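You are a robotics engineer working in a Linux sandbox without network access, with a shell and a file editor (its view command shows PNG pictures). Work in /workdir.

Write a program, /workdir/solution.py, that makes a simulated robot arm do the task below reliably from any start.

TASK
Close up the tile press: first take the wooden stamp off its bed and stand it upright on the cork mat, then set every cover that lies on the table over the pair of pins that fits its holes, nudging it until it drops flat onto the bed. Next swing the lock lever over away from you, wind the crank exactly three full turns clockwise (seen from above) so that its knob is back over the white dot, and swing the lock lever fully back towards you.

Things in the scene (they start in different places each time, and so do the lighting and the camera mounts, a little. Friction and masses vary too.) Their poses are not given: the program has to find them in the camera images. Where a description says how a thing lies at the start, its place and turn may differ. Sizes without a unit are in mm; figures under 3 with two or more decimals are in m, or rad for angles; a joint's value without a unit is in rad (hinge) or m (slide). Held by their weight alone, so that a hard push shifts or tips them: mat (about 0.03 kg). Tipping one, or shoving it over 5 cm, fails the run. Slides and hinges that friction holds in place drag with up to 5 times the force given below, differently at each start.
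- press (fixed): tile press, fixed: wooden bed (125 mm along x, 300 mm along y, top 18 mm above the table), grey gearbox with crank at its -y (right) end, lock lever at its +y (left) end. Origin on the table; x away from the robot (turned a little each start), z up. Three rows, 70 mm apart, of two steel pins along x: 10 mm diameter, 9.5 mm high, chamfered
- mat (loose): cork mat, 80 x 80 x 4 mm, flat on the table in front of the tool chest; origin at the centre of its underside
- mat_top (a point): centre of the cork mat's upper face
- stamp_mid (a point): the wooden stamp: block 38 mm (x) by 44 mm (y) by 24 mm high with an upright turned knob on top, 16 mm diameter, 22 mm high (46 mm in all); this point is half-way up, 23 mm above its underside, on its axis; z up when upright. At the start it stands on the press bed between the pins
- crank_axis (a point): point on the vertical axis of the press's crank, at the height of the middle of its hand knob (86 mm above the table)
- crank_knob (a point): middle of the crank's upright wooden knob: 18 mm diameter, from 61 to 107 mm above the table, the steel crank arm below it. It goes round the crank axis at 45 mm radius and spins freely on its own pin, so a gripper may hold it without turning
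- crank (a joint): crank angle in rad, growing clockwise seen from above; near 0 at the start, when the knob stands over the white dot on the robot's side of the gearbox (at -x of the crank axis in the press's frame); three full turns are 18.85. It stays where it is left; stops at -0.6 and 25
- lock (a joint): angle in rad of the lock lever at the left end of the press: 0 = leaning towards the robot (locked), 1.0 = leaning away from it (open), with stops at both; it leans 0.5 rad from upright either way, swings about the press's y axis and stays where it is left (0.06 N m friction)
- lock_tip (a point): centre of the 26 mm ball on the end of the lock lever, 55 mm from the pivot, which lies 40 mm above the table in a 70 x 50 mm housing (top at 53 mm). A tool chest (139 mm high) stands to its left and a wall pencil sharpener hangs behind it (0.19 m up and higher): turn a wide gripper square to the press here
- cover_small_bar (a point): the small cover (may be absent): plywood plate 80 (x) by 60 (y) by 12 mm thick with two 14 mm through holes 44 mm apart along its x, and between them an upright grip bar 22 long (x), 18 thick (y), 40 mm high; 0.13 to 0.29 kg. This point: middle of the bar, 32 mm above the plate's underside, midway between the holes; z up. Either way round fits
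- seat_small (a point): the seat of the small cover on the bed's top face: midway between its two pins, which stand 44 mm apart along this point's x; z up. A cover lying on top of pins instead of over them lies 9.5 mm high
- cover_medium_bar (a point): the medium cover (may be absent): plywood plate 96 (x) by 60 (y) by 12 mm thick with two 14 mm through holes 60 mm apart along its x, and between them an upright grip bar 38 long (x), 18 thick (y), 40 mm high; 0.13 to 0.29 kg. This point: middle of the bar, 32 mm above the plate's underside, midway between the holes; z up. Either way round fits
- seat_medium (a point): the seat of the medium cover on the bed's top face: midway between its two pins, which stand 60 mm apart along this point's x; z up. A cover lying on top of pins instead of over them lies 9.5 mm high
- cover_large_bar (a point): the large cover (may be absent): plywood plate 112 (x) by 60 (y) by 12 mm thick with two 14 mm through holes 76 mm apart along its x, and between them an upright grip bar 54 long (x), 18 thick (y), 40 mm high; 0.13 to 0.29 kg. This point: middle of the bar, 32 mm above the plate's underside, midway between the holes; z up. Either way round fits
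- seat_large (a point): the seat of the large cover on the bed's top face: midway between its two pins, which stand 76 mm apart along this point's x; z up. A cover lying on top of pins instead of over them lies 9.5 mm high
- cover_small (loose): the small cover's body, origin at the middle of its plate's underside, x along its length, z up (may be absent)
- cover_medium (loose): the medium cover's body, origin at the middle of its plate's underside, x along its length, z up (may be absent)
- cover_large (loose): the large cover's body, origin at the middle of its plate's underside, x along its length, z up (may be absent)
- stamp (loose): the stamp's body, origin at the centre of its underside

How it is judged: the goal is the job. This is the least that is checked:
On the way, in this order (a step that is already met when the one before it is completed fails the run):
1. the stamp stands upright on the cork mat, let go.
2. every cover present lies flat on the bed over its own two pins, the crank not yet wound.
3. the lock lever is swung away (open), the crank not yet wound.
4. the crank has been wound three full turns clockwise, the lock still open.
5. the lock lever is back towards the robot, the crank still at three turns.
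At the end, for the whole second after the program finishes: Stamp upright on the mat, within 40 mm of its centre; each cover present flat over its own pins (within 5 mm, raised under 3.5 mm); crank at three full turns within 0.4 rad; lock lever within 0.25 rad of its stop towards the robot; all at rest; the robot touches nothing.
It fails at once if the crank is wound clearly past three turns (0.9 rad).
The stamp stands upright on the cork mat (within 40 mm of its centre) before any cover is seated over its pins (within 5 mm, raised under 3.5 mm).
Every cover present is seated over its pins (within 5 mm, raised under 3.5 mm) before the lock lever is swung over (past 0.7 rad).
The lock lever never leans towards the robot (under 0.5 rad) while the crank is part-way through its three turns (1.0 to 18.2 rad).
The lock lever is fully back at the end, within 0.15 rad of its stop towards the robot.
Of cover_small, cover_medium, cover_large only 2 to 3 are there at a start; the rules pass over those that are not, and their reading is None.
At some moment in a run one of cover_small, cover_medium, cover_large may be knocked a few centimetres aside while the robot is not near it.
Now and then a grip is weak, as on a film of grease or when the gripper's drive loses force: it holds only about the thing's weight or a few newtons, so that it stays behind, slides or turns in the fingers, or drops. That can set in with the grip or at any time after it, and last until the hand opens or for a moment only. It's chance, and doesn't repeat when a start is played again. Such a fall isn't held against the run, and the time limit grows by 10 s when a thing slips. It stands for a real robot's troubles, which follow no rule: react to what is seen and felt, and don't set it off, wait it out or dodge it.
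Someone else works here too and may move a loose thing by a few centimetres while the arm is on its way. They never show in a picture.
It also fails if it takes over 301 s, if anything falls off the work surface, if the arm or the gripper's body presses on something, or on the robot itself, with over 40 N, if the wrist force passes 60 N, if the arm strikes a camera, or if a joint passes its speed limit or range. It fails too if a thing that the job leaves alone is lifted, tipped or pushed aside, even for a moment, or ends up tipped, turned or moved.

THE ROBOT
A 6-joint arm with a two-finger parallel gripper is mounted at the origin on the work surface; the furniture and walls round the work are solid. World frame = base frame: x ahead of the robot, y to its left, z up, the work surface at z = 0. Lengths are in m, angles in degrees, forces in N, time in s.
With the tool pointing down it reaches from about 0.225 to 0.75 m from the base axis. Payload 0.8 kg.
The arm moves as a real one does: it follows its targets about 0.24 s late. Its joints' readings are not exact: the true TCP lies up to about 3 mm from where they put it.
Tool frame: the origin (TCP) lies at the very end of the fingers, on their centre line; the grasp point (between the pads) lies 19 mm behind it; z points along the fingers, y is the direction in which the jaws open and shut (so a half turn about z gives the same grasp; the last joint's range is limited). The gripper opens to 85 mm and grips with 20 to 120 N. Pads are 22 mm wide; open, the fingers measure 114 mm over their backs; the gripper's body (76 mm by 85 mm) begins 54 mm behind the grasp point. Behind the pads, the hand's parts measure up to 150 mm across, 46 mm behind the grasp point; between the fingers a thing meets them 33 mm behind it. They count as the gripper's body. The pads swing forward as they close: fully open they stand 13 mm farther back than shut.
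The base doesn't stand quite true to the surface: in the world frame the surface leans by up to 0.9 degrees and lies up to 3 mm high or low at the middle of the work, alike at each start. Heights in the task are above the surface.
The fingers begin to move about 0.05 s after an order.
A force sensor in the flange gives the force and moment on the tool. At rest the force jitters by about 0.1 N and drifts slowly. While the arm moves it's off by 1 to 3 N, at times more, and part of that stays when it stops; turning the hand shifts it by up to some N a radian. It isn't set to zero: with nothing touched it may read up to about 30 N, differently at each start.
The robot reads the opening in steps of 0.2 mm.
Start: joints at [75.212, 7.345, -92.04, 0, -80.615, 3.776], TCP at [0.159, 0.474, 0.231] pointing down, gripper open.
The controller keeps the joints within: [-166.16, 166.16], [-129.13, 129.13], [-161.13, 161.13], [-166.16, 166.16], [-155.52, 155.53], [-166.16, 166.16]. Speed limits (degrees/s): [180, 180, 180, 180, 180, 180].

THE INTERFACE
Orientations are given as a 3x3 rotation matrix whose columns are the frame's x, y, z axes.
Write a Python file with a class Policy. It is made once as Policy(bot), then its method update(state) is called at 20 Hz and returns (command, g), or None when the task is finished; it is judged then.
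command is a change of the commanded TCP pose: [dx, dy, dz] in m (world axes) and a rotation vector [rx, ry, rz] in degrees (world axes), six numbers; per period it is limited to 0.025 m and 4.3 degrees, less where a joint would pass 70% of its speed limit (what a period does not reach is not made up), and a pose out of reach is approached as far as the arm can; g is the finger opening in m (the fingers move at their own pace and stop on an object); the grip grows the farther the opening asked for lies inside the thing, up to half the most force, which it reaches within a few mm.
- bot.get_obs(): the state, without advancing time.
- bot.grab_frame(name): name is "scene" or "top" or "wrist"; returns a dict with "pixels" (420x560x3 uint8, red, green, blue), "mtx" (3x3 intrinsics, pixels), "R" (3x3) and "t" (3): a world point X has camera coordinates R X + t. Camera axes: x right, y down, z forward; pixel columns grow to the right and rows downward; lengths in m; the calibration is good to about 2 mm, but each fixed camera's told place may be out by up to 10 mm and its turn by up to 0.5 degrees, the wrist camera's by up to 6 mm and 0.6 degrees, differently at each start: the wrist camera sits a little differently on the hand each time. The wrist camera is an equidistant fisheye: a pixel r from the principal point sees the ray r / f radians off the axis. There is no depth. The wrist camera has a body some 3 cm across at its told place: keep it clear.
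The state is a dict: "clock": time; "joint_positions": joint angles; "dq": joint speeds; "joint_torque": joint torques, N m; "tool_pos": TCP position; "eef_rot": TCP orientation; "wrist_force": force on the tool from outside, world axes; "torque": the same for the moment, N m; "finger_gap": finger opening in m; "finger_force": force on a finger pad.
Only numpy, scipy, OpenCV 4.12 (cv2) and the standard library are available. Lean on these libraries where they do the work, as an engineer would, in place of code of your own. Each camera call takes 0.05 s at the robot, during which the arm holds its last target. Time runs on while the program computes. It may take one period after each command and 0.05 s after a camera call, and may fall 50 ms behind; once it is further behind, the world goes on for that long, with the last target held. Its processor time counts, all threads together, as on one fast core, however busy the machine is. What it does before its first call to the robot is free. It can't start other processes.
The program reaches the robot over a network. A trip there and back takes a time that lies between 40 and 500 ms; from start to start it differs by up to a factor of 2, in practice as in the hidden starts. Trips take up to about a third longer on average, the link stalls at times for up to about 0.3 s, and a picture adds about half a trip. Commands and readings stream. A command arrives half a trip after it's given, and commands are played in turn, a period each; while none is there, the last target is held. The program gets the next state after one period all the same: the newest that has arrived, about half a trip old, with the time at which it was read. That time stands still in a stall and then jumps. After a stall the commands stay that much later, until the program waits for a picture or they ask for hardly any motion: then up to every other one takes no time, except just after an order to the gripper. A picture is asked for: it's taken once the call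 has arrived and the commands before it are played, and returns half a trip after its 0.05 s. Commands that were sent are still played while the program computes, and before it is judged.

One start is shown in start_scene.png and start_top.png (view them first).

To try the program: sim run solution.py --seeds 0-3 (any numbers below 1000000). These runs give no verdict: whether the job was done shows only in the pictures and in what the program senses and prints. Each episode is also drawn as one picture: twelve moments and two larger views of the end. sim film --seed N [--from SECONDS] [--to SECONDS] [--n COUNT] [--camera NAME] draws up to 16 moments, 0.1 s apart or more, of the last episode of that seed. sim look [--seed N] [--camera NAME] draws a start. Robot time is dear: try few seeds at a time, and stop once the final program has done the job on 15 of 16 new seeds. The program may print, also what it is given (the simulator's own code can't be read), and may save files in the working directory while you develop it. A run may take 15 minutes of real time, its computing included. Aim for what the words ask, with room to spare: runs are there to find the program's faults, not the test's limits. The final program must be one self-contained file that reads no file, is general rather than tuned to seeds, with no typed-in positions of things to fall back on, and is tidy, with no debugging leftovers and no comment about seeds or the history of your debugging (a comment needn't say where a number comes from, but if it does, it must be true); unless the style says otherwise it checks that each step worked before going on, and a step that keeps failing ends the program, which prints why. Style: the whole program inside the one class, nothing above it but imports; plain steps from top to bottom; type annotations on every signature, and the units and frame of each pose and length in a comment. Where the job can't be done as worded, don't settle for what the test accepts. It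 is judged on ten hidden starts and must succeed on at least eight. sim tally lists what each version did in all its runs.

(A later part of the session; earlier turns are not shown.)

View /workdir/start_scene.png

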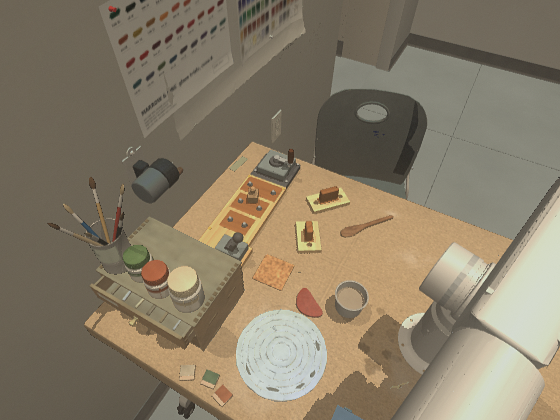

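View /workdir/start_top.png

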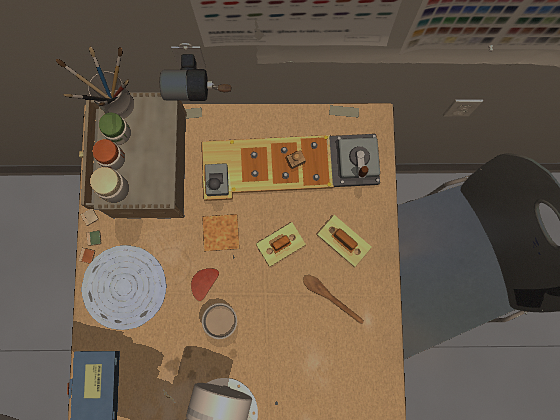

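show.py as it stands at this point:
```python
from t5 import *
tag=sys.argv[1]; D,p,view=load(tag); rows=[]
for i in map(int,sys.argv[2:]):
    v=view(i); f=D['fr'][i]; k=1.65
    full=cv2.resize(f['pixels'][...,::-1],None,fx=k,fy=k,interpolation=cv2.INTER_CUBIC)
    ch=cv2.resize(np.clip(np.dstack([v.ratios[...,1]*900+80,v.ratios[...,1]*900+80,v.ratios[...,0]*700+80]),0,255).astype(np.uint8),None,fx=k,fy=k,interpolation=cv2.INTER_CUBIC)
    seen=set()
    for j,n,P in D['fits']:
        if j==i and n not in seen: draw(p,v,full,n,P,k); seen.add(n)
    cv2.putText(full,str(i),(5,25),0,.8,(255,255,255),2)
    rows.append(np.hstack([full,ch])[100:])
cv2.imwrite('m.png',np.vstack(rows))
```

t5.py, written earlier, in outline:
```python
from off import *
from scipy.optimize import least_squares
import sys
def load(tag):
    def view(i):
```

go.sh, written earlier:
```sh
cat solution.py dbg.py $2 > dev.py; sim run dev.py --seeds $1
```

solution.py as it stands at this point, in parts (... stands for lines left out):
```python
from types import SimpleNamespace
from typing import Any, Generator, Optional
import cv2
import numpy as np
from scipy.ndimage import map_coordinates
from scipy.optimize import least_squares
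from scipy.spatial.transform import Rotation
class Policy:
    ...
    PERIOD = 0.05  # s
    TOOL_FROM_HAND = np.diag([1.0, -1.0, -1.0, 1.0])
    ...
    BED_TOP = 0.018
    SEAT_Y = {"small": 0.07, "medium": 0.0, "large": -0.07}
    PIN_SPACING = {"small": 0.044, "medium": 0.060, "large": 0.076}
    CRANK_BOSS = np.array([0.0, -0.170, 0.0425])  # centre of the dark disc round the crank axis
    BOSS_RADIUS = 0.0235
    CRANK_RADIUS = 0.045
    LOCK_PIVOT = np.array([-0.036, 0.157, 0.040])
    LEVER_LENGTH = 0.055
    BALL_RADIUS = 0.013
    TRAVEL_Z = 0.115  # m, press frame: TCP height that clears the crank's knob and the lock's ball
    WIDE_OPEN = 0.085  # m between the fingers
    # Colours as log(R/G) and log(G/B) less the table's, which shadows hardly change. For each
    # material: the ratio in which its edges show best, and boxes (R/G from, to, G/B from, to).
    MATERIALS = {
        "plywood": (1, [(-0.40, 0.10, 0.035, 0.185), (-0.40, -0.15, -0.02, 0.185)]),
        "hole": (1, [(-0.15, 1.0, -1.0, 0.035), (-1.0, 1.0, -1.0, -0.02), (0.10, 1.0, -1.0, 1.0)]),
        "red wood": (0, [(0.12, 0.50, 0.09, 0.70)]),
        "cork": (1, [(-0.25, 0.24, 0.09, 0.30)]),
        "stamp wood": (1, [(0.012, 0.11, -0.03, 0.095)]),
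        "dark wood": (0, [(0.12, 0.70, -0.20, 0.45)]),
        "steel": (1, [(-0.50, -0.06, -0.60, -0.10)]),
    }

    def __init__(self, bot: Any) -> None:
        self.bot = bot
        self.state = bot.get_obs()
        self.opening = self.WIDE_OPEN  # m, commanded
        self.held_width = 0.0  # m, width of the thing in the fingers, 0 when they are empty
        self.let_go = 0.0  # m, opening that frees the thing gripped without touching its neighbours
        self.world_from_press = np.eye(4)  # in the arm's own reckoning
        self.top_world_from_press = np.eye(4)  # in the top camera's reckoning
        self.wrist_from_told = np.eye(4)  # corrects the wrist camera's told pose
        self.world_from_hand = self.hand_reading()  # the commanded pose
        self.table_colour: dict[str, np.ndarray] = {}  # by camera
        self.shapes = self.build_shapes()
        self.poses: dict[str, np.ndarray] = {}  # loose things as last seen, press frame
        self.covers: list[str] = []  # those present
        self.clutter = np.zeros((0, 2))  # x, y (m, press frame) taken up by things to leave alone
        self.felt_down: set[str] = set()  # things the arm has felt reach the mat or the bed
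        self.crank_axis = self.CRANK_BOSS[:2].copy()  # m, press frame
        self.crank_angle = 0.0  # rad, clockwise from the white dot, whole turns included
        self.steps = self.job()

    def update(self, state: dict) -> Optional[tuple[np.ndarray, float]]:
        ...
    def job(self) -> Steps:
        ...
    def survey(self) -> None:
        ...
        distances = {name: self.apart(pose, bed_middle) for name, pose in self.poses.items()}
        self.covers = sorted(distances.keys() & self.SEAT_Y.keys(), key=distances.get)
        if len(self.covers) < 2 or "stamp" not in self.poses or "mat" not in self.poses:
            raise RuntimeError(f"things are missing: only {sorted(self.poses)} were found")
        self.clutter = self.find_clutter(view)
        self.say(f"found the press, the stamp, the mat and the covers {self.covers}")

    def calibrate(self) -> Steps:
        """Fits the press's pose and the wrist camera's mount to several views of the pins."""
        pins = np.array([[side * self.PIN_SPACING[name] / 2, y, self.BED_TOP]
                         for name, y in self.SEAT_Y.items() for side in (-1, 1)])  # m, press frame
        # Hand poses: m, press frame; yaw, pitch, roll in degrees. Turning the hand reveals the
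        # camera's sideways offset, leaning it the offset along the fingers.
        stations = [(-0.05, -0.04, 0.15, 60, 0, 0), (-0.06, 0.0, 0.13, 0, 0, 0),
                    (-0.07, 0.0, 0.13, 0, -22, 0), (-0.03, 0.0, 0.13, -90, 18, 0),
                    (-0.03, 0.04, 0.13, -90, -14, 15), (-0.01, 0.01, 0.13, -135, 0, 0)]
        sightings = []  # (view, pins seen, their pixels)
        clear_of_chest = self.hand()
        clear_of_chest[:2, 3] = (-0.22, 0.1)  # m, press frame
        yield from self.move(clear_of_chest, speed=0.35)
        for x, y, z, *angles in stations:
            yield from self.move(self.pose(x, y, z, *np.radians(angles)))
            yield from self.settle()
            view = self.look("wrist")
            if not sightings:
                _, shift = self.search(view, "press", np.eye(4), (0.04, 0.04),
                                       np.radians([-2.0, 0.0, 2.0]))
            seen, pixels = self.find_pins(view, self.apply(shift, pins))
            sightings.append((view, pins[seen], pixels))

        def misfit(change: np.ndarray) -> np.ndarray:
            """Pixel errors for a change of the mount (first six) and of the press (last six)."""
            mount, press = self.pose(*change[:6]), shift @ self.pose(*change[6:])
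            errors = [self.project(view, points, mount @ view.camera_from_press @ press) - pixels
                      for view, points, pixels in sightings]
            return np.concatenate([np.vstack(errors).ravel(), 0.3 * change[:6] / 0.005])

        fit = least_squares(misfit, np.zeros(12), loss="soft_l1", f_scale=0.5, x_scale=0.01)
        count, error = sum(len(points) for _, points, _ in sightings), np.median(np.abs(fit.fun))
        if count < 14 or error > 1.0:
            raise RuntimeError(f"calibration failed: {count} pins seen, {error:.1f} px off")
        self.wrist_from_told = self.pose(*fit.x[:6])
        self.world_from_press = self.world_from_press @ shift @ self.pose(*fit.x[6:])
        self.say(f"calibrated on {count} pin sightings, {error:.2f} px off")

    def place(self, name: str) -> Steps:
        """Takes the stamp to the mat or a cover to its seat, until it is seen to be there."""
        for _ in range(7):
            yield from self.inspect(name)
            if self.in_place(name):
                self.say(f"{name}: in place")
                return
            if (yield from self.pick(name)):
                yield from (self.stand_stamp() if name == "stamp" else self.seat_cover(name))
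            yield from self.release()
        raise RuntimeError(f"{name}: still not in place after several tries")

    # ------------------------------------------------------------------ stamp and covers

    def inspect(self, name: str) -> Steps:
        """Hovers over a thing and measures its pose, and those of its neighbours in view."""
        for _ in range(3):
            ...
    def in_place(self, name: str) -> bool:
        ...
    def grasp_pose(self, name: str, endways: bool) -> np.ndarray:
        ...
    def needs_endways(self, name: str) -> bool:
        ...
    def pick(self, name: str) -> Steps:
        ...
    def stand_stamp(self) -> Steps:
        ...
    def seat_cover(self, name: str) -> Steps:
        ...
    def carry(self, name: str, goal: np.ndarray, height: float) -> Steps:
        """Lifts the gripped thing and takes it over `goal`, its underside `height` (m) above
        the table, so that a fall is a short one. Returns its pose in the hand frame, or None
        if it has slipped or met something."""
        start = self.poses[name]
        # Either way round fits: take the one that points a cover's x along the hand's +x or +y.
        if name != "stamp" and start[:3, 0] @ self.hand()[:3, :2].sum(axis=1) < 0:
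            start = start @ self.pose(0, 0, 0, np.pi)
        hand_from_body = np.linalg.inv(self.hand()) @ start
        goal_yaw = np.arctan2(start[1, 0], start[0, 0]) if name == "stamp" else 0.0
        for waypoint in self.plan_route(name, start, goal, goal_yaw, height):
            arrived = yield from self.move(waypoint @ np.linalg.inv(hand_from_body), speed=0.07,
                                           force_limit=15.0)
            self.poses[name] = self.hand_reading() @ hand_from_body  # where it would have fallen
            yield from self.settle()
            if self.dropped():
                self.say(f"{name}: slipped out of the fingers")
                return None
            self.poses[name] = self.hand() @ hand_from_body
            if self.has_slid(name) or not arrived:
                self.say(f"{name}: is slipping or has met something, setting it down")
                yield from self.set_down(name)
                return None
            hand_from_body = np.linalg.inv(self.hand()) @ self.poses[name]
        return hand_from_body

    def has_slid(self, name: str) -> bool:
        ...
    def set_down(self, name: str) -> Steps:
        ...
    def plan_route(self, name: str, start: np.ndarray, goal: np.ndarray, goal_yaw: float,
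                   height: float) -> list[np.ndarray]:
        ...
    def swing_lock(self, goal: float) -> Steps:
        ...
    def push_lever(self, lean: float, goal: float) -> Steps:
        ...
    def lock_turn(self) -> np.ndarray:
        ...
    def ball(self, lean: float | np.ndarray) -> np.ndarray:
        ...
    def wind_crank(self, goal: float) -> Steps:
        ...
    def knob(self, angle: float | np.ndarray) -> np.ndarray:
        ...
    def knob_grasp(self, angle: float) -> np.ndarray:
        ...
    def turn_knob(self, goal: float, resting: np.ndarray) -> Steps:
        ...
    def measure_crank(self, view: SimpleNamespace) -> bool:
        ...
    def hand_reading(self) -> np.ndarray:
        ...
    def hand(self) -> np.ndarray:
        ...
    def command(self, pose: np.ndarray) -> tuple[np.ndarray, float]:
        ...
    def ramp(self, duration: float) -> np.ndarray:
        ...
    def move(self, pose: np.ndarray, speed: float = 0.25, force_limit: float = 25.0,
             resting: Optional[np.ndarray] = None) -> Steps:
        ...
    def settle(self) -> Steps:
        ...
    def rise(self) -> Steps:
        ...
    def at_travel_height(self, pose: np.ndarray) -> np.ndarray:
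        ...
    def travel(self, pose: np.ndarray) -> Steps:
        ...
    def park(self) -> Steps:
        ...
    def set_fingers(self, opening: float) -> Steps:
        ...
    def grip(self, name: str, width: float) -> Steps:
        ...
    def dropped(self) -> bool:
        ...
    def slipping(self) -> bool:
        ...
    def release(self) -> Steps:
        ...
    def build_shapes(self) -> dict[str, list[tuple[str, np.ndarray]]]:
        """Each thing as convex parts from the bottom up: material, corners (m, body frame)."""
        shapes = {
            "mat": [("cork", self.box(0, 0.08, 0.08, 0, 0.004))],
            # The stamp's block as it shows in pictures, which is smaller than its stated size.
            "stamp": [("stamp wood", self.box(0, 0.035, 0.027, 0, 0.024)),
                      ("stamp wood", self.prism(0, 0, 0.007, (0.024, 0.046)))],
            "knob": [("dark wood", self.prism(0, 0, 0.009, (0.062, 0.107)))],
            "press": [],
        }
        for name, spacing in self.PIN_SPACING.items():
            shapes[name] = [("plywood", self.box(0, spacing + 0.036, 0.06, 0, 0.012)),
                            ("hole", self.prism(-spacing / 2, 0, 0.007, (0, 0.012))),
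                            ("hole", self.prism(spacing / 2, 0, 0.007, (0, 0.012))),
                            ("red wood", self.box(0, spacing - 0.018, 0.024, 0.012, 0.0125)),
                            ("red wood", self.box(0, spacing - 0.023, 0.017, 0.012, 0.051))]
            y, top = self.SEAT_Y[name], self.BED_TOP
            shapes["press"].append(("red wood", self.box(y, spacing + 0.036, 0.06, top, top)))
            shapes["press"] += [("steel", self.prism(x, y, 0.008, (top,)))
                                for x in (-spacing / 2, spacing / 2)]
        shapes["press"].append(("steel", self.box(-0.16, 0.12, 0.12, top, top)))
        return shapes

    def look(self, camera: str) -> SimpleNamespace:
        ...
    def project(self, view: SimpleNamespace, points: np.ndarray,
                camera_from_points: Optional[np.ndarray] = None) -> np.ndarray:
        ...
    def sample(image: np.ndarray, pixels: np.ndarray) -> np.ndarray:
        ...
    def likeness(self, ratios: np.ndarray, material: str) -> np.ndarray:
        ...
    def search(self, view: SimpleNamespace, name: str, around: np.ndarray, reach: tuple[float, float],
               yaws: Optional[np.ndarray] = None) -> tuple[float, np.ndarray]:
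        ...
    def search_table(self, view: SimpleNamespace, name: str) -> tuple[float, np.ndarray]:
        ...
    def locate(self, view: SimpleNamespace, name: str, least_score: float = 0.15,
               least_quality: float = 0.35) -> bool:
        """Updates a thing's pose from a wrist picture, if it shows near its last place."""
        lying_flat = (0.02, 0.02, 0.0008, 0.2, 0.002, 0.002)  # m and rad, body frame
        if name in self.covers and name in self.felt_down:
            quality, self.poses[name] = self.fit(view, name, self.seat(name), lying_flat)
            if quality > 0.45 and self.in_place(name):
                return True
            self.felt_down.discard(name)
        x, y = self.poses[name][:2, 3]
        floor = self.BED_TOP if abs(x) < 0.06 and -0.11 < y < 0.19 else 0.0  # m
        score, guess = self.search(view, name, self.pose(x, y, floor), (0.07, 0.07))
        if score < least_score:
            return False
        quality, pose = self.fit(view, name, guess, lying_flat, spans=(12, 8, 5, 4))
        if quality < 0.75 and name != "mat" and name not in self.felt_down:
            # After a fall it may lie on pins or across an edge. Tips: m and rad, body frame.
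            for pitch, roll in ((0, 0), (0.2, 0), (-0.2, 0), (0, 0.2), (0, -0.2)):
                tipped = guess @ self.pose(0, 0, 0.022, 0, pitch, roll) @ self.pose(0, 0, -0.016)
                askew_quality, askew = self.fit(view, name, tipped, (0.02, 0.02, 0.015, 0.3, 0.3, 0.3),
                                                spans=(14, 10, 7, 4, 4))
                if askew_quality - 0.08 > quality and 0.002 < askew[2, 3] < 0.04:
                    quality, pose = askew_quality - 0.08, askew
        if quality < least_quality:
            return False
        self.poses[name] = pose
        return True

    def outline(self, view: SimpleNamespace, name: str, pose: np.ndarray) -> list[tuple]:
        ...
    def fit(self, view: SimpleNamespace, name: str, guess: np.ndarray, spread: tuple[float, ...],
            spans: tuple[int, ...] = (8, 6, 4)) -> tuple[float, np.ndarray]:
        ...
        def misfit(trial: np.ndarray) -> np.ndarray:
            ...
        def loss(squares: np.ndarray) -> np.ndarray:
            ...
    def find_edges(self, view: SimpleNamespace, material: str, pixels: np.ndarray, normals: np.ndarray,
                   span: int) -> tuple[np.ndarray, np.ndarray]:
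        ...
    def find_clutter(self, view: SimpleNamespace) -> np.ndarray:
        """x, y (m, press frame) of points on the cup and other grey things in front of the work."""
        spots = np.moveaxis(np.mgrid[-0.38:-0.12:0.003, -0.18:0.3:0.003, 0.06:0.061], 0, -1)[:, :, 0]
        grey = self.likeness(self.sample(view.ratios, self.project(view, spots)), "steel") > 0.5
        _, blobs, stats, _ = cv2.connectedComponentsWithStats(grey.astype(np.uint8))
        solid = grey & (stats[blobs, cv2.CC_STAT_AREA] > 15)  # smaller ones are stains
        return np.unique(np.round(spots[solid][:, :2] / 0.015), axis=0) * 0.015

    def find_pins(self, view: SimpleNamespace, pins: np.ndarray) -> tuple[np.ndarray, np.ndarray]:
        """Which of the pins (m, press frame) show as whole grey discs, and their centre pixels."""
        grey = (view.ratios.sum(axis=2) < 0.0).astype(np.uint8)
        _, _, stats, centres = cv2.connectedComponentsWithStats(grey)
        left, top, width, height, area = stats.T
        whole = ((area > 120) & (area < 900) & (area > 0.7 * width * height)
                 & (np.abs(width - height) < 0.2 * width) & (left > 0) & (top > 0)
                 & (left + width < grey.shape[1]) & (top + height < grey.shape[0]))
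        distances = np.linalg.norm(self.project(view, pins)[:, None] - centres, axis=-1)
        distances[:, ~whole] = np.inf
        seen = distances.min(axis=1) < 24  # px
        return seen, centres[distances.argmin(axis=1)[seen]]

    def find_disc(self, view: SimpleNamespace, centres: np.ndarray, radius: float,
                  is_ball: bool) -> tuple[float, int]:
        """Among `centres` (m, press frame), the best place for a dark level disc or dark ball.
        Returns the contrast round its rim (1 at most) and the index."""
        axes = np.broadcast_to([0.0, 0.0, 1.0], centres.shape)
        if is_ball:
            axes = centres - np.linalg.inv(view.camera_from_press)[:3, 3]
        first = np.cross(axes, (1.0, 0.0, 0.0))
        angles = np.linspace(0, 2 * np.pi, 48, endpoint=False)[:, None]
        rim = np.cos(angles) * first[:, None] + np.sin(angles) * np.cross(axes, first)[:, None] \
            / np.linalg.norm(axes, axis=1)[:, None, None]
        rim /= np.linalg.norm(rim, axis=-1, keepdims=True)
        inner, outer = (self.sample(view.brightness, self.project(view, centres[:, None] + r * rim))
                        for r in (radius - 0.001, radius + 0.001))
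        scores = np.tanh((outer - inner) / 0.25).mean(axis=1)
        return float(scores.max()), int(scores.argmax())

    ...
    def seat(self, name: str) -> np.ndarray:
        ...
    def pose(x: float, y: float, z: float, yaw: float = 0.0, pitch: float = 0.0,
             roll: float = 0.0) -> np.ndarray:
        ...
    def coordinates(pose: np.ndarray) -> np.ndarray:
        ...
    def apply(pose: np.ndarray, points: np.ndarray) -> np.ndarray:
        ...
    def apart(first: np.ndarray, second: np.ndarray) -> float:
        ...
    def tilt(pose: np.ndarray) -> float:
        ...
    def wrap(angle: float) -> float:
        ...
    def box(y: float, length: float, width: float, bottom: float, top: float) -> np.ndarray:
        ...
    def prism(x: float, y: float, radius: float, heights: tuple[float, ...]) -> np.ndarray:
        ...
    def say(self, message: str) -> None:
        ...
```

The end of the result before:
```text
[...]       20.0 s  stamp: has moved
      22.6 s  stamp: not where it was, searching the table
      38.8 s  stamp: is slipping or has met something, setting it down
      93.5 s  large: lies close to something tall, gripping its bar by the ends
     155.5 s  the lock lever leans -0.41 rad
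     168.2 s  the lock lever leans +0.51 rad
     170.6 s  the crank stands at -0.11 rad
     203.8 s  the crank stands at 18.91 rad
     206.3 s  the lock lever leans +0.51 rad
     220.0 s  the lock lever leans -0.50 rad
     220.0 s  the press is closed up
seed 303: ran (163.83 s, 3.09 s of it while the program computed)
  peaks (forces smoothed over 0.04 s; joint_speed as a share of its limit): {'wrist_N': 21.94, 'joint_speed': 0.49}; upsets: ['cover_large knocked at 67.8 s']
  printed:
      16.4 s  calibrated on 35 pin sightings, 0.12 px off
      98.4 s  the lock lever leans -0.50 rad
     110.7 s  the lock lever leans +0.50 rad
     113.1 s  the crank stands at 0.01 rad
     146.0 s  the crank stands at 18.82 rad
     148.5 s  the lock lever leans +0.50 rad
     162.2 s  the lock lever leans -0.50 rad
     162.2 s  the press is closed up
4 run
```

```bash
cd /workdir; cat > x3.py <<'E'
    def job(s):
        s.survey(); yield from s.calibrate(); yield from s.inspect('stamp'); yield from s.pick('stamp')
E
sh go.sh 301 x3.py >/dev/null; sh go.sh 302 x3.py > /dev/null; for t in 20 21; do grep -E 'stamp|cal' data/r$t/log.txt | cut -c1-130; done; python3 show.py 20 4 8 9; cp m.png m2.png; python3 show.py 21 8 9
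```

View /workdir/m2.png

View /workdir/m.png

```text
0.0 #1 search stamp 0.74 [ -2.  -46.   18.   37.5   0.    0. ]
0.0 #1 == found the press, the stamp, the mat and the covers ['small', 'large', 'medium']
16.6 #7 == calibrated on 30 pin sightings, 0.26 px off
16.6 #7 cal [ 575.2 -159.5   -0.3    4.5    1.5   -0.4] [-0.5 -0.1  2.5 -0.3 -0.3 -0.3]
18.2 #8 search stamp 0.42 [  4.  -44.   18.   37.5   0.    0. ]
18.2 #8 fit stamp 0.54 [ -3.8 -49.1  18.   30.4  -0.    0. ] from [  4.  -44.   18.   37.5   0.    0. ]
18.2 #8 fit stamp 0.66 [  0.6 -46.8  22.8  30.3  -3.3  -0.7] from [  4.  -44.   24.   37.5   0.    0. ]
18.2 #8 fit stamp 0.7 [ -1.  -44.8   4.6  31.6   3.6   9.4] from [  1.5 -45.9  24.3  37.5  11.5  -0. ]
18.2 #8 fit stamp 0.67 [  0.7 -46.7  22.6  30.2  -3.7  -0.6] from [  6.5 -42.1  24.3  37.5 -11.5   0. ]
18.2 #8 fit stamp 0.65 [ -8.  -51.6  24.   30.1  52.3  -0.1] from [  2.1 -41.5  24.3  37.5   0.   11.5]
18.2 #8 fit stamp 0.58 [ -5.  -50.5  19.5  30.3   4.2  -1.4] from [  5.9 -46.5  24.3  37.5   0.  -11.5]
20.4 #9 search stamp 0.42 [  1.  -44.8  18.   45.    0.    0. ]
20.4 #9 fit stamp 0.64 [ -3.  -49.2  17.7  30.5   0.    0. ] from [  1.  -44.8  18.   45.    0.    0. ]
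20.4 #9 fit stamp 0.75 [  1.3 -46.   11.8  29.1  -9.3  -2.5] from [  1.  -44.8  24.   45.    0.    0. ]
20.4 #9 fit stamp 0.72 [  1.8 -45.7  11.2  29.  -10.   -2.7] from [ -1.3 -47.   24.3  45.   11.5   0. ]
20.4 #9 fit stamp 0.75 [  4.6 -43.4   6.3  28.8 -13.8  -4. ] from [  3.2 -42.5  24.3  45.  -11.5   0. ]
20.4 #9 fit stamp 0.65 [ -2.7 -38.8   5.5  33.4   2.   24.1] from [ -1.3 -42.5  24.3  45.    0.   11.5]
20.4 #9 fit stamp 0.74 [  0.7 -46.4  12.1  29.1  -7.7  -2.4] from [  3.2 -47.   24.3  45.    0.  -11.5]
24.7 #9 == stamp: missed, the fingers closed to 21.8 mm
0.0 #1 search stamp 0.62 [20.  30.  18.   7.5  0.   0. ]
0.0 #1 == found the press, the stamp, the mat and the covers ['medium', 'large', 'small']
16.3 #7 == calibrated on 35 pin sightings, 0.15 px off
16.3 #7 cal [ 562.6 -145.9   -1.1    0.3    0.6   -0.1] [-0.   4.7  2.6  0.   0.2 -0. ]
17.7 #8 search stamp 0.53 [22. 32. 18. 15.  0.  0.]
17.7 #8 fit stamp 0.72 [20.5 30.9 17.8  4.4 -0.   0. ] from [22. 32. 18. 15.  0.  0.]
17.7 #8 fit stamp 0.87 [ 25.8  32.4  12.8   2.6 -10.5   0.1] from [22. 32. 24. 15.  0.  0.]
17.7 #8 fit stamp 0.88 [ 25.7  32.4  12.9   2.6 -10.4   0.2] from [18.9 31.2 24.3 15.  11.5  0. ]
17.7 #8 fit stamp 0.83 [ 25.9  32.3  13.2   2.8 -11.3   0.2] from [ 25.1  32.8  24.3  15.  -11.5  -0. ]
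17.7 #8 fit stamp 0.82 [29.1 40.   4.3  4.1 -9.7 23. ] from [21.2 35.1 24.3 15.   0.  11.5]
17.7 #8 fit stamp 0.85 [26.4 32.2 10.9  3.  -9.9 -2.1] from [ 22.8  28.9  24.3  15.    0.  -11.5]
19.9 #9 search stamp 0.5 [31.7 34.4 18.  15.   0.   0. ]
19.9 #9 fit stamp 0.46 [28.9 32.  17.7  6.5 -0.   0. ] from [31.7 34.4 18.  15.   0.   0. ]
19.9 #9 fit stamp 0.62 [ 30.8  37.1  18.7   2.2 -19.   17.1] from [31.7 34.4 24.  15.   0.   0. ]
19.9 #9 fit stamp 0.52 [20.1 34.7 23.7 14.6 31.2 17.2] from [28.6 33.5 24.3 15.  11.5  0. ]
19.9 #9 fit stamp 0.69 [35.4 34.7  8.   2.1 -9.8  0.4] from [ 34.8  35.2  24.3  15.  -11.5  -0. ]
19.9 #9 fit stamp 0.56 [17.9 33.8 23.3 14.7 38.8 16.4] from [30.9 37.4 24.3 15.   0.  11.5]
19.9 #9 fit stamp 0.69 [34.6 34.6  8.9  2.2 -9.7  0.9] from [ 32.5  31.3  24.3  15.    0.  -11.5]
19.9 #9 == stamp: has moved
```

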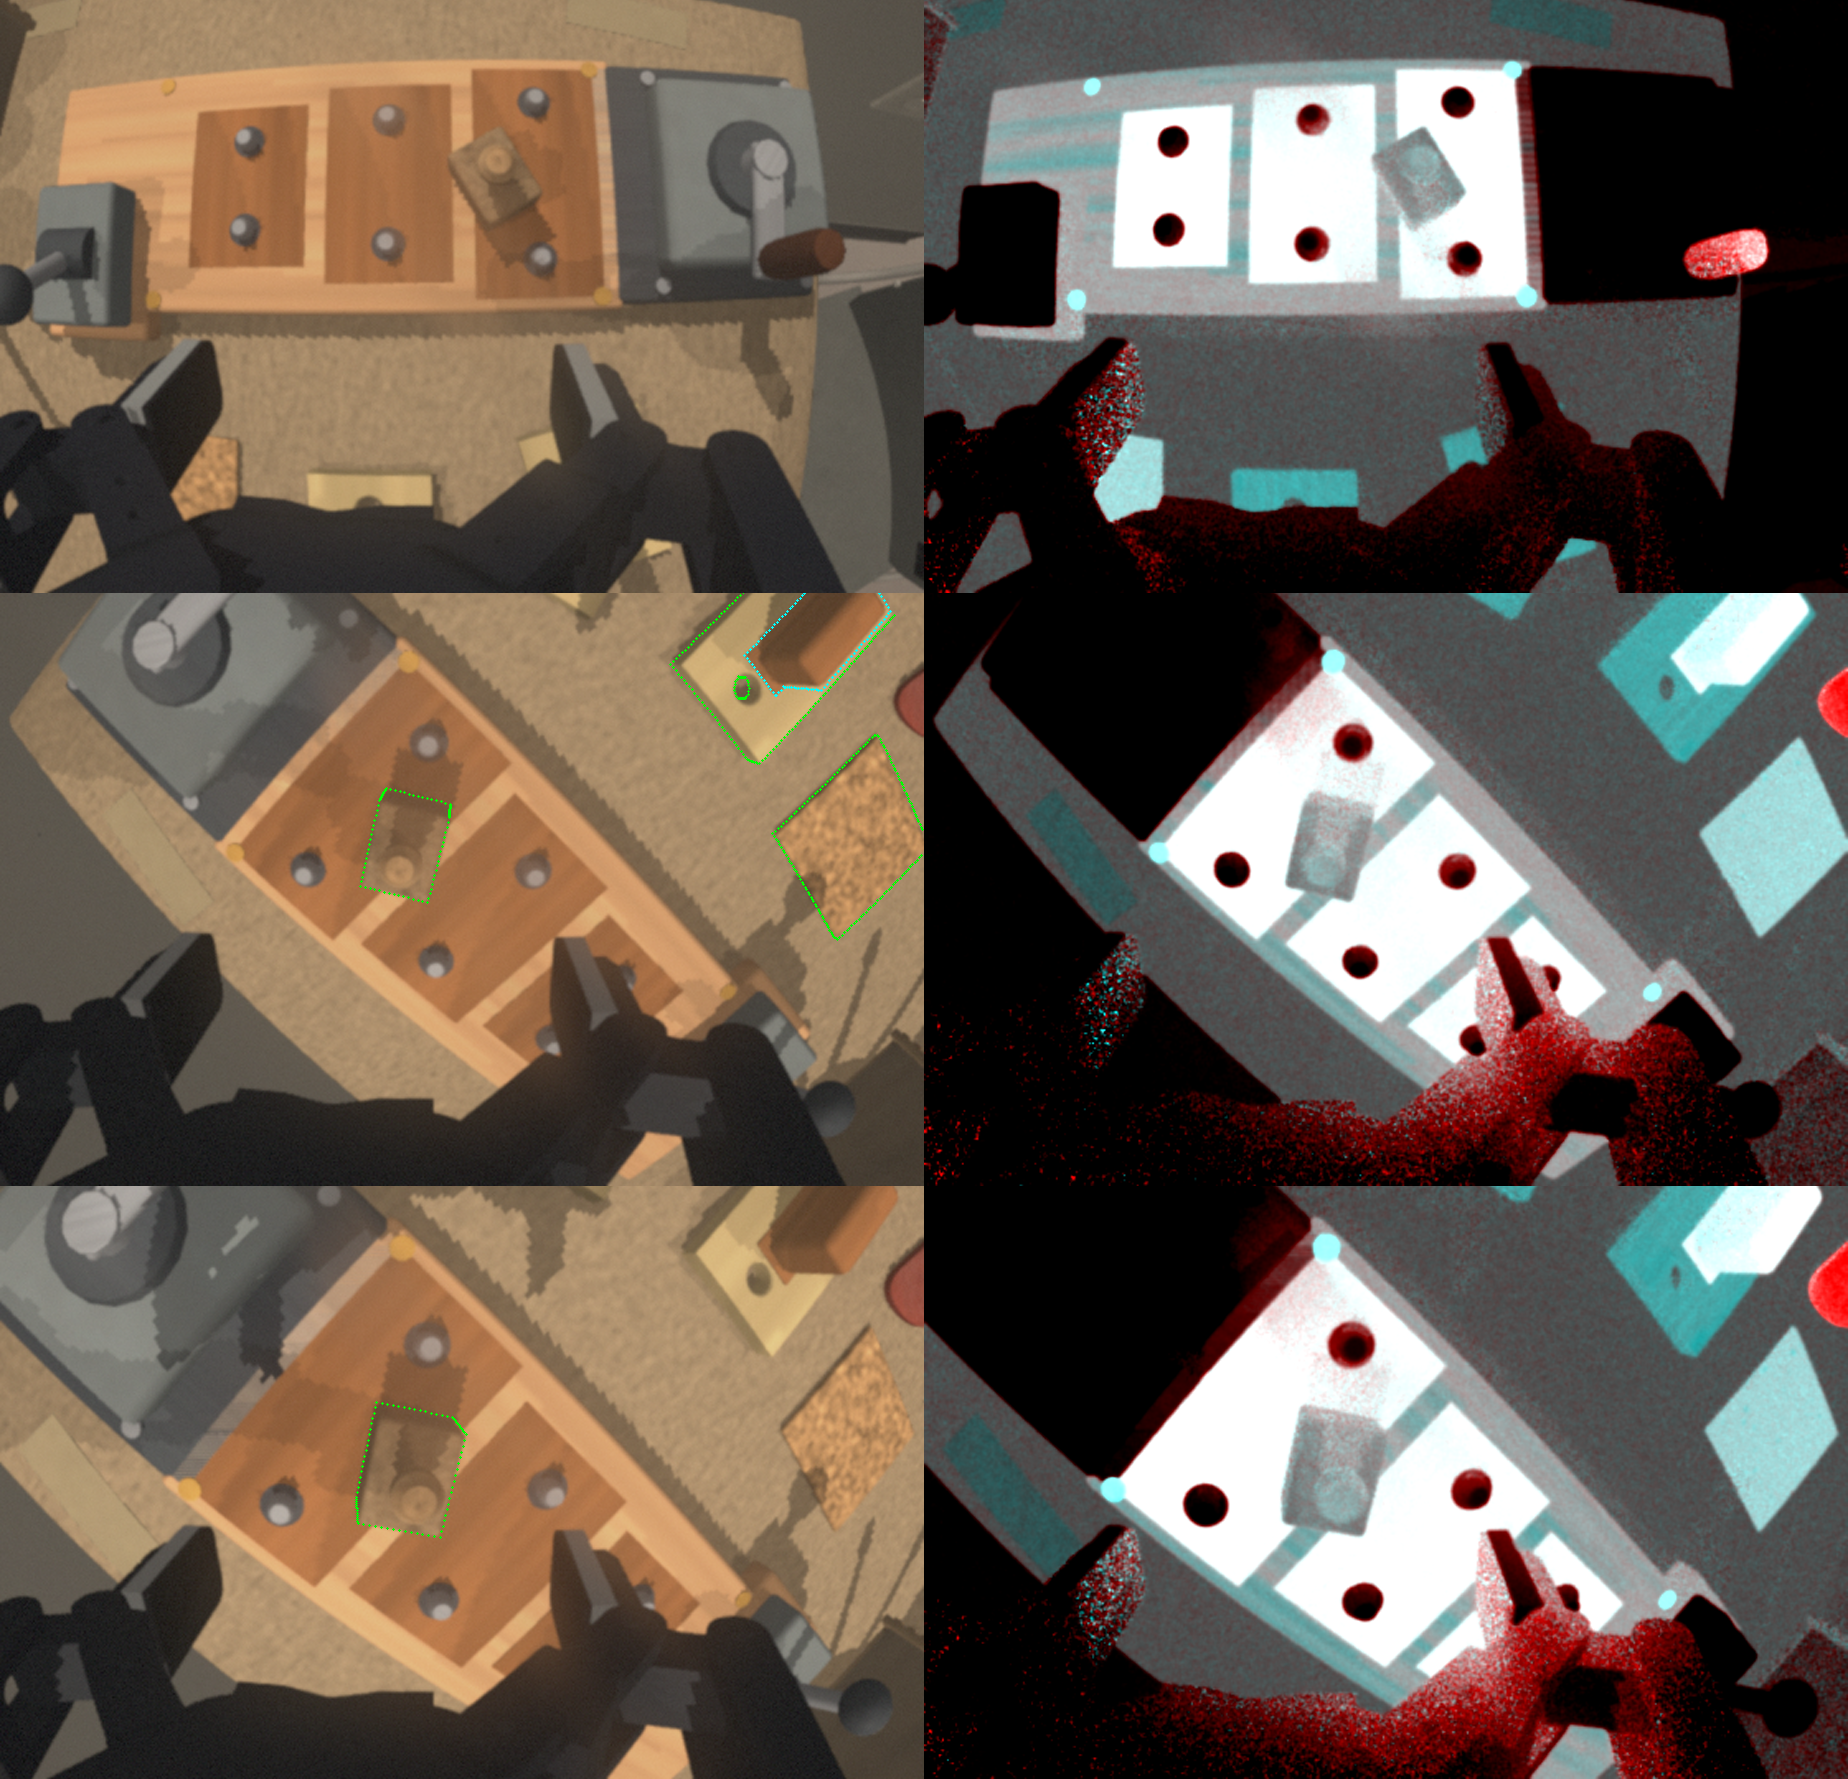

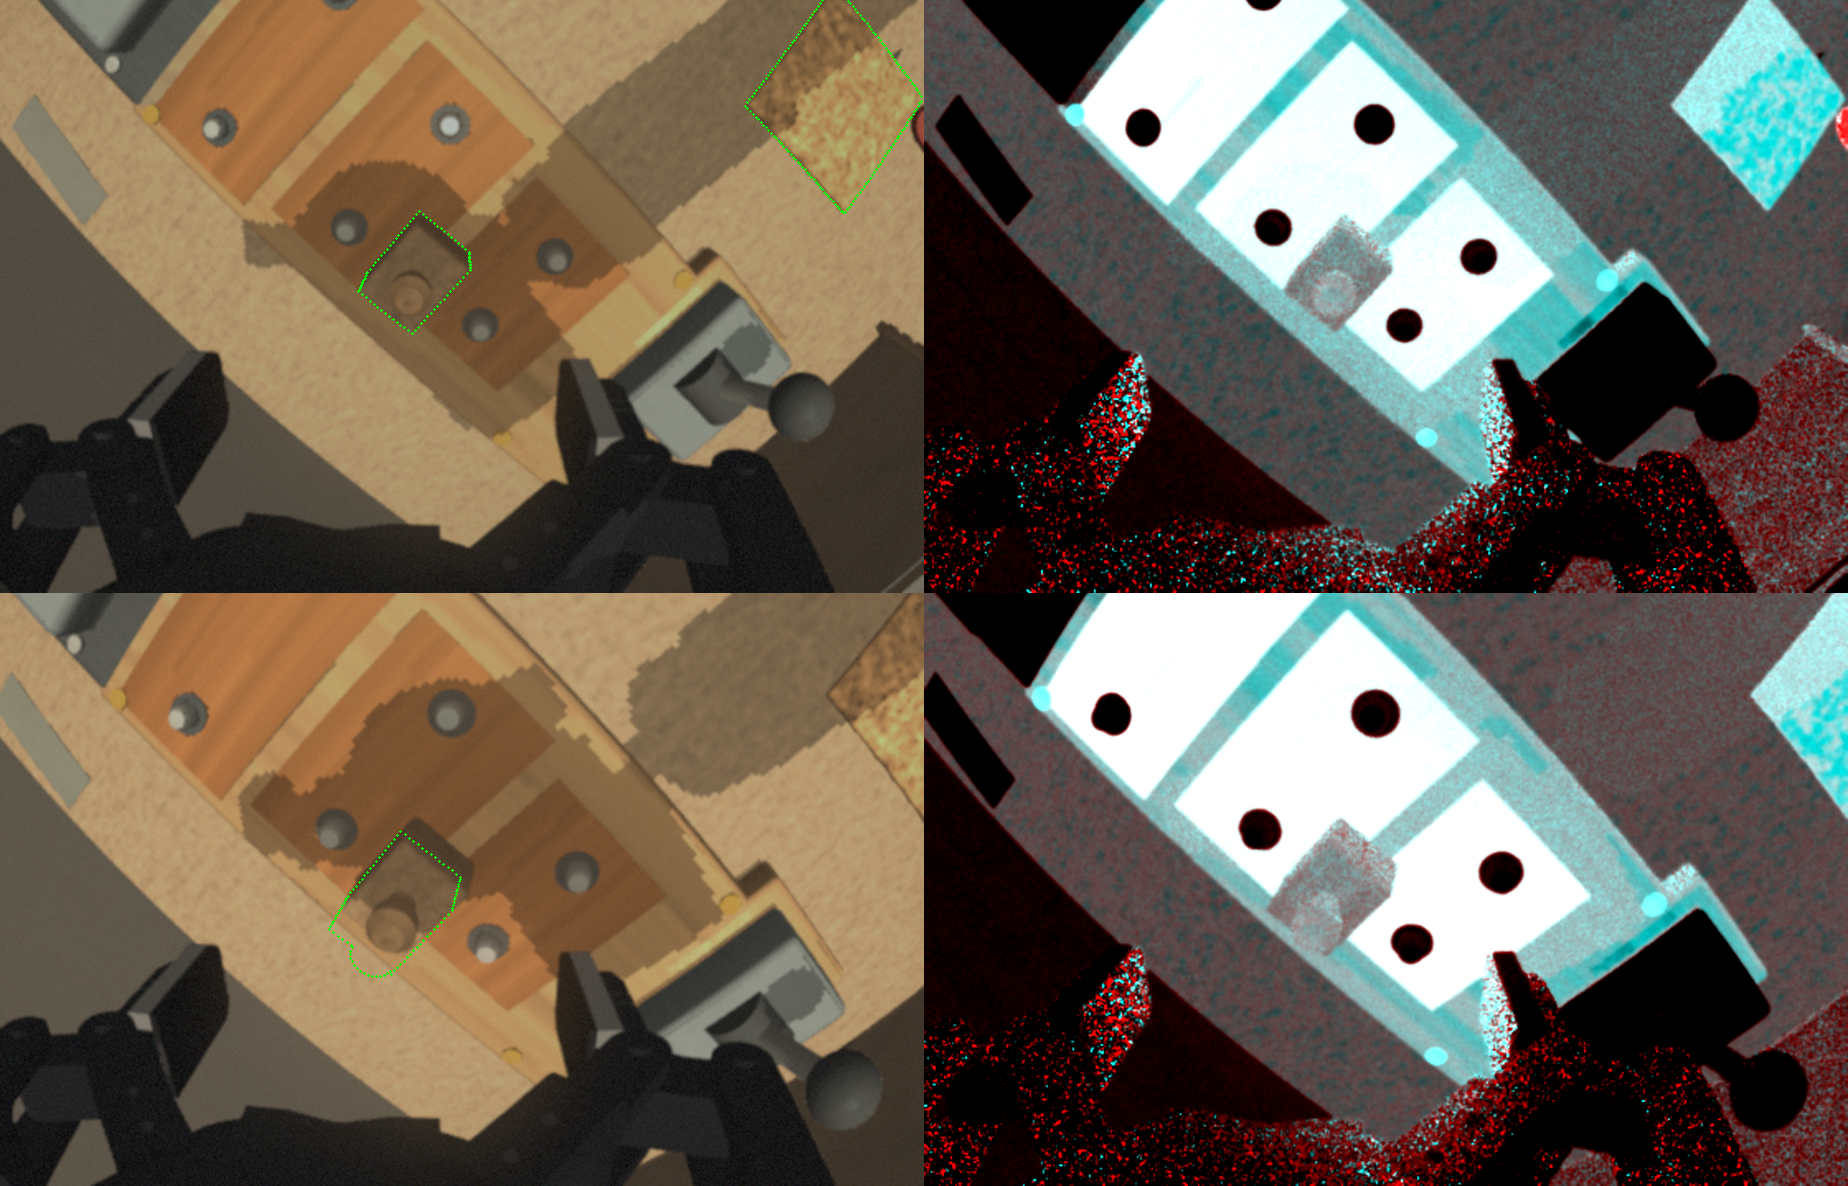

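```bash
cd /workdir; python3 - <<'E'
s=open('solution.py').read()
def rep(a,b):
    global s
    assert a in s,a
    s=s.replace(a,b)
a=s.index('    def calibrate('); b=s.index('    def place(')
s=s[:a]+'''    def calibrate(self) -> Steps:
        """Measures the press's pose and the wrist camera's mount in several views of the pins."""
        # Hand poses: m, press frame; yaw, pitch, roll in degrees. Turning the hand reveals the
        # camera's sideways offset, leaning it the offset along the fingers.
        stations = [(-0.05, -0.04, 0.15, 60, 0, 0), (-0.06, 0.0, 0.13, 0, 0, 0),
                    (-0.07, 0.0, 0.13, 0, -22, 0), (-0.03, 0.0, 0.13, -90, 18, 0),
                    (-0.03, 0.04, 0.13, -90, -14, 15), (-0.01, 0.01, 0.13, -135, 0, 0)]
        clear_of_chest = self.hand()
        clear_of_chest[:2, 3] = (-0.22, 0.1)  # m, press frame
        yield from self.move(clear_of_chest, speed=0.35)
        views = []
        for x, y, z, *angles in stations:
            yield from self.move(self.pose(x, y, z, *np.radians(angles)))
            yield from self.settle()
            views.append(self.look("wrist"))
        _, shift = self.search(views[0], "press", np.eye(4), (0.04, 0.04), np.radians([-2.0, 0.0, 2.0]))
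        self.correct(views, np.eye(4), shift)
        for find_pins in (self.find_pin_blobs, self.find_pin_rims):  # roughly, then finely
            count, error = self.adjust(views, [find_pins(view) for view in views])
        if error > 1.0:
            raise RuntimeError(f"calibration failed: the pins are {error:.1f} px off")
        self.say(f"calibrated on {count} pin sightings, {error:.2f} px off")

    def adjust(self, views: list[SimpleNamespace], sightings: list[tuple]) -> tuple[int, float]:
        """Fits mount and press to each view's sightings: pins (m, press frame) and their pixels.
        Returns the number of sightings and their typical error (px)."""
        count = sum(len(pins) for pins, _ in sightings)
        if count < 14:
            raise RuntimeError(f"calibration failed: only {count} pins seen")

        def misfit(change: np.ndarray) -> np.ndarray:
            """Pixel errors for a change of the mount (first six) and of the press (last six),
            with a light pull towards the told mount."""
            mount, press = self.pose(*change[:6]), self.pose(*change[6:])
            errors = [self.project(view, pins, mount @ view.camera_from_press @ press) - pixels
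                      for view, (pins, pixels) in zip(views, sightings)]
            return np.r_[np.vstack(errors).ravel(), 60 * self.coordinates(mount @ self.wrist_from_told)]

        fit = least_squares(misfit, np.zeros(12), loss="soft_l1", f_scale=0.5, x_scale=0.01)
        self.correct(views, self.pose(*fit.x[:6]), self.pose(*fit.x[6:]))
        return count, float(np.median(np.abs(fit.fun)))

    def correct(self, views: list[SimpleNamespace], mount: np.ndarray, press: np.ndarray) -> None:
        """Applies a change of the mount (camera frame) and of the press's pose (press frame)."""
        self.wrist_from_told = mount @ self.wrist_from_told
        self.world_from_press = self.world_from_press @ press
        for view in views:
            view.camera_from_press = mount @ view.camera_from_press @ press

'''+s[b:]
a=s.index('    def find_pins('); b=s.index('    def find_disc(')
s=s[:a]+'''    def find_pin_blobs(self, view: SimpleNamespace) -> tuple[np.ndarray, np.ndarray]:
        """The pins (m, press frame) that show as round grey blobs, and the blobs' centre pixels."""
        grey = (view.ratios.sum(axis=2) < 0.12).astype(np.uint8)
        _, _, stats, centres = cv2.connectedComponentsWithStats(grey)
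        _, _, width, height, area = stats.T
        pin_like = ((area > 120) & (area < 900) & (area > 0.65 * width * height)
                    & (np.abs(width - height) < 0.25 * width))
        distances = np.linalg.norm(self.project(view, self.pins)[:, None] - centres, axis=-1)
        distances[:, ~pin_like] = np.inf
        seen = distances.min(axis=1) < 24  # px
        return self.pins[seen], centres[distances.argmin(axis=1)[seen]]

    def find_pin_rims(self, view: SimpleNamespace) -> tuple[np.ndarray, np.ndarray]:
        """The pins (m, press frame) whose outline shows where expected, and their feet's pixels."""
        fits = [self.fit(view, "pin", self.pose(*pin), (0.005, 0.005, 1e-4, 1e-3, 1e-3, 1e-3), spans=(5, 4))
                for pin in self.pins]
        seen = np.array([quality > 0.7 for quality, _ in fits])
        return self.pins[seen], self.project(view, np.array([pose[:3, 3] for _, pose in fits]))[seen]

'''+s[b:]
rep('''        self.shapes = self.build_shapes()
''','''        self.shapes = self.build_shapes()
        self.pins = np.array([(side * self.PIN_SPACING[name] / 2, y, self.BED_TOP)
                              for name, y in self.SEAT_Y.items() for side in (-1, 1)])  # m, press frame
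''')
rep('''            "press": [],
''','''            "pin": [("pin", self.prism(0, 0, 0.008, (0.0,))),  # the dark disc that it stands on
                    ("pin", np.vstack([self.prism(0, 0, 0.005, (0.0, 0.006)),
                                       self.prism(0, 0, 0.0035, (0.0095,))]))],
            "press": [],
''')
rep('''        "steel": (1, [(-0.50, -0.06, -0.60, -0.10)]),
''','''        "steel": (1, [(-0.50, -0.06, -0.60, -0.10)]),
        "pin": (1, [(-0.50, 0.20, -0.60, 0.12)]),  # wide: a smudged lens tints it like the bed
''')
rep("[(0.012, 0.11, -0.03, 0.095)]","[(0.012, 0.15, -0.03, 0.115)]")
rep('''        quality, pose = self.fit(view, name, guess, lying_flat, spans=(12, 8, 5, 4))
        if quality < 0.75 and name != "mat" and name not in self.felt_down:
''','''        unmoved = self.pose(x, y, floor, self.coordinates(self.poses[name])[3])
        fits = [self.fit(view, name, start, lying_flat, spans=(12, 8, 5, 4)) for start in (guess, unmoved)]
        quality, pose = fits[int(fits[1][0] > fits[0][0])]
        if quality < 0.75 and name in self.lifted and name not in self.felt_down:
''')
rep('''        self.felt_down: set''','''        self.lifted: set[str] = set()  # things that have been lifted, and so may have fallen
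        self.felt_down: set''')
rep('''        start = self.poses[name]
''','''        self.lifted.add(name)
        start = self.poses[name]
''')
open('solution.py','w').write(s)
E
cat > t10.py <<'E'
from t5 import *
for tag in (7,8,9,10,11,12,13,14,15,16,17,18,19,20,21):
    D,p,view=load(tag); p.say=lambda m:None
    V=[view(i) for i in range(2,8)]; t=time.process_time()
    _,shift=p.search(V[0],"press",np.eye(4),(.04,.04),np.radians([-2.,0,2])); p.correct(V,np.eye(4),shift); o=[]
    for f in (p.find_pin_blobs,p.find_pin_rims):
        c,e=p.adjust(V,[f(v) for v in V]); o.append(f'{c} {e:.2f} {C(p.world_from_press)[[2,4,5]]}')
    print(tag,*o,'old',C(D['wp'])[[2,4,5]],'dmount',C(p.wrist_from_told@np.linalg.inv(D['fr'][8]['wt'])),round(time.process_time()-t,2))
    if tag==13: continue
    wp,wt=p.world_from_press,p.wrist_from_told; o=[]; prev=None
    n0=[i for i,n,P in D['fits'] if n=='stamp' and i>10 and np.linalg.norm(P[:2,3]-D['fr'][i]['poses']['mat'][:2,3])<.02 and P[2,3]<.01]
    for i in [8,9]+sorted(set(n0)):
        D['fr'][i]['wp']=wp;D['fr'][i]['wt']=wt; v=view(i)
        if i==9: p.poses['stamp']=prev
        F=p.fit; q=[]; p.fit=lambda *a,**k:(q.append(F(*a,**k)),q[-1])[1]
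        ok=p.locate(v,'stamp'); p.fit=F; prev=p.poses['stamp']; o.append(f"#{i} {[round(x[0],2) for x in q]} {C(prev)[:2]}")
    print('     ',*o)
E
python3 t10.py
```

```text
7 36 0.15 [-1.   0.6  0. ] 36 0.12 [-1.   0.7 -0.1] old [-1.1  0.6  0.1] dmount [-0.5  0.2 -0.1  0.2  0.1  0. ] 0.39
      #8 [0.94, 0.94] [ -8. -40.] #9 [0.88, 0.88] [ -8.  -40.2] #14 [0.97, 0.97] [-151.2  163.7]
8 36 0.17 [-1.   0.4  0.1] 36 0.13 [-1.4  0.4 -0.1] old [-1.   0.4  0.2] dmount [-0.3  0.1 -0.1  0.1  0.   0. ] 0.49
      #8 [0.99, 0.99] [ -0.8 -39.7] #9 [0.99, 0.99] [ -0.8 -39.8] #14 [0.98, 0.98] [-172.1  181.5]
9 36 0.17 [-0.9  0.4  0. ] 36 0.12 [-1.   0.5 -0.2] old [-0.8  0.3  0.1] dmount [-0.4  0.8 -0.2  0.1  0.1  0.2] 0.49
      #8 [0.94, 0.95] [ -4.5 -53.5] #9 [0.89, 0.89] [ -4.5 -53.7] #27 [0.95, 0.97] [-164.5  201.8] #66 [0.89, 0.92] [-164.4  201.8]
10 36 0.14 [-1.2  0.4 -0. ] 36 0.10 [-1.4  0.5 -0.2] old [-1.2  0.4 -0. ] dmount [-0.2  0.9 -0.1  0.1  0.   0.2] 0.57
      #8 [1.0, 1.0] [ 15.8 -38.1] #9 [0.99, 0.99] [ 15.7 -38.3] #14 [0.98, 0.98] [-179.4  182.2] #53 [0.98, 0.98] [-179.3  182.2]
11 35 0.14 [-1.   0.6 -0.2] 36 0.09 [-0.9  0.5 -0.3] old [-1.   0.5 -0.1] dmount [-0.3  0.4 -0.1  0.2  0.   0.1] 0.37
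      #8 [0.91, 0.91] [ 18.6 -35.2] #9 [0.88, 0.89] [ 18.6 -35.2] #14 [0.98, 0.98] [-148.6  149. ] #35 [0.96, 0.96] [-148.6  149.1]
12 36 0.17 [-1.   0.5  0.1] 36 0.13 [-1.4  0.4 -0.1] old [-1.   0.4  0.2] dmount [-0.3  0.3 -0.1  0.1  0.   0.1] 0.37
      #8 [1.0, 1.0] [ -0.8 -39.7] #9 [0.99, 0.99] [ -0.8 -39.8] #21 [0.95, 0.95] [-172.   181.5] #50 [0.99, 0.99] [-172.1  181.6]
13 36 0.17 [-0.8  0.3  0. ] 36 0.12 [-0.8  0.5 -0.2] old [-0.8  0.3  0.1] dmount [-0.4  0.4 -0.2  0.1  0.1  0.1] 0.36
14 36 0.12 [-1.1  0.5 -0.1] 36 0.11 [-0.9  0.6 -0.3] old [-1.2  0.5 -0.1] dmount [-0.3  0.2 -0.1  0.1  0.   0. ] 0.44
      #8 [0.98, 0.98] [ 12.6 -33.9] #9 [0.91, 0.92] [ 12.5 -34. ] #17 [0.99, 0.99] [-150.8  114.3] #31 [0.98, 0.98] [-150.7  114.4]
15 36 0.16 [-0.8  0.4 -0.1] 36 0.11 [-0.7  0.6 -0.3] old [-0.7  0.5 -0. ] dmount [-0.2  0.6 -0.1  0.1  0.   0.1] 0.38
      #8 [0.91, 0.92] [  6.3 -36.7] #9 [0.85, 0.86] [  6.3 -36.8] #14 [0.92, 0.92] [-132.6  140.7] #28 [0.91, 0.92] [-132.4  140.5]
16 35 0.17 [-0.6  0.5  0.1] 36 0.13 [-0.9  0.4 -0.2] old [-0.7  0.2 -0. ] dmount [-0.3  0.5 -0.1  0.2  0.   0.1] 0.4
      #8 [0.98, 0.98] [ 24.8 -96.7] #9 [0.95, 0.95] [ 24.9 -96.7] #14 [0.93, 0.93] [-156.6  174.1] #28 [0.97, 0.97] [-156.6  174. ]
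17 36 0.16 [-1.   0.5  0.1] 36 0.13 [-0.9  0.5 -0.2] old [-1.2  0.7 -0.1] dmount [-0.2  0.1  0.   0.1  0.   0. ] 0.6
      #8 [0.96, 0.96] [ -0.2 -51.4] #9 [0.9, 0.9] [ -0.2 -51.5] #14 [0.81, 0.81] [-151.7  190.6] #31 [0.88, 0.88] [-151.4  190.5]
18 36 0.16 [-0.8  0.4  0. ] 36 0.14 [-0.7  0.5 -0.2] old [-0.8  0.5 -0. ] dmount [-0.3  0.2  0.   0.1  0.   0. ] 0.39
      #8 [0.98, 0.98] [-11.1 -34.7] #9 [0.93, 0.93] [-11.1 -34.7] #14 [1.0, 1.0] [-170.3  189.5] #31 [0.97, 0.97] [-170.2  189.5]
19 36 0.12 [-1.   0.6  0. ] 36 0.12 [-1.1  0.6 -0.1] old [-1.   0.5  0.1] dmount [-0.2  0.3 -0.1  0.1  0.   0.1] 0.39
      #8 [0.96, 0.96] [ -5.7 -42.5] #9 [0.95, 0.95] [ -5.8 -42.7] #14 [0.89, 0.88] [-136.8  109.4] #28 [0.92, 0.92] [-136.7  109.4]
20 36 0.19 [-0.6  0.8 -0.2] 36 0.11 [-1.2  0.4 -0.1] old [-0.3  1.5 -0.4] dmount [-0.4  1.8  0.1  0.2  0.1  0.4] 0.4
      #8 [0.54, 0.7] [ -3.  -48.5] #9 [0.87, 0.82] [ -2.7 -48.6]
21 35 0.15 [-1.   0.5 -0.1] 36 0.14 [-1.   0.5 -0.1] old [-1.1  0.6 -0.1] dmount [-0.2  0.4  0.1  0.1  0.   0.1] 0.38
      #8 [0.82, 0.79] [20.9 30.9] #9 [0.84, 0.83] [20.9 30.8]
```

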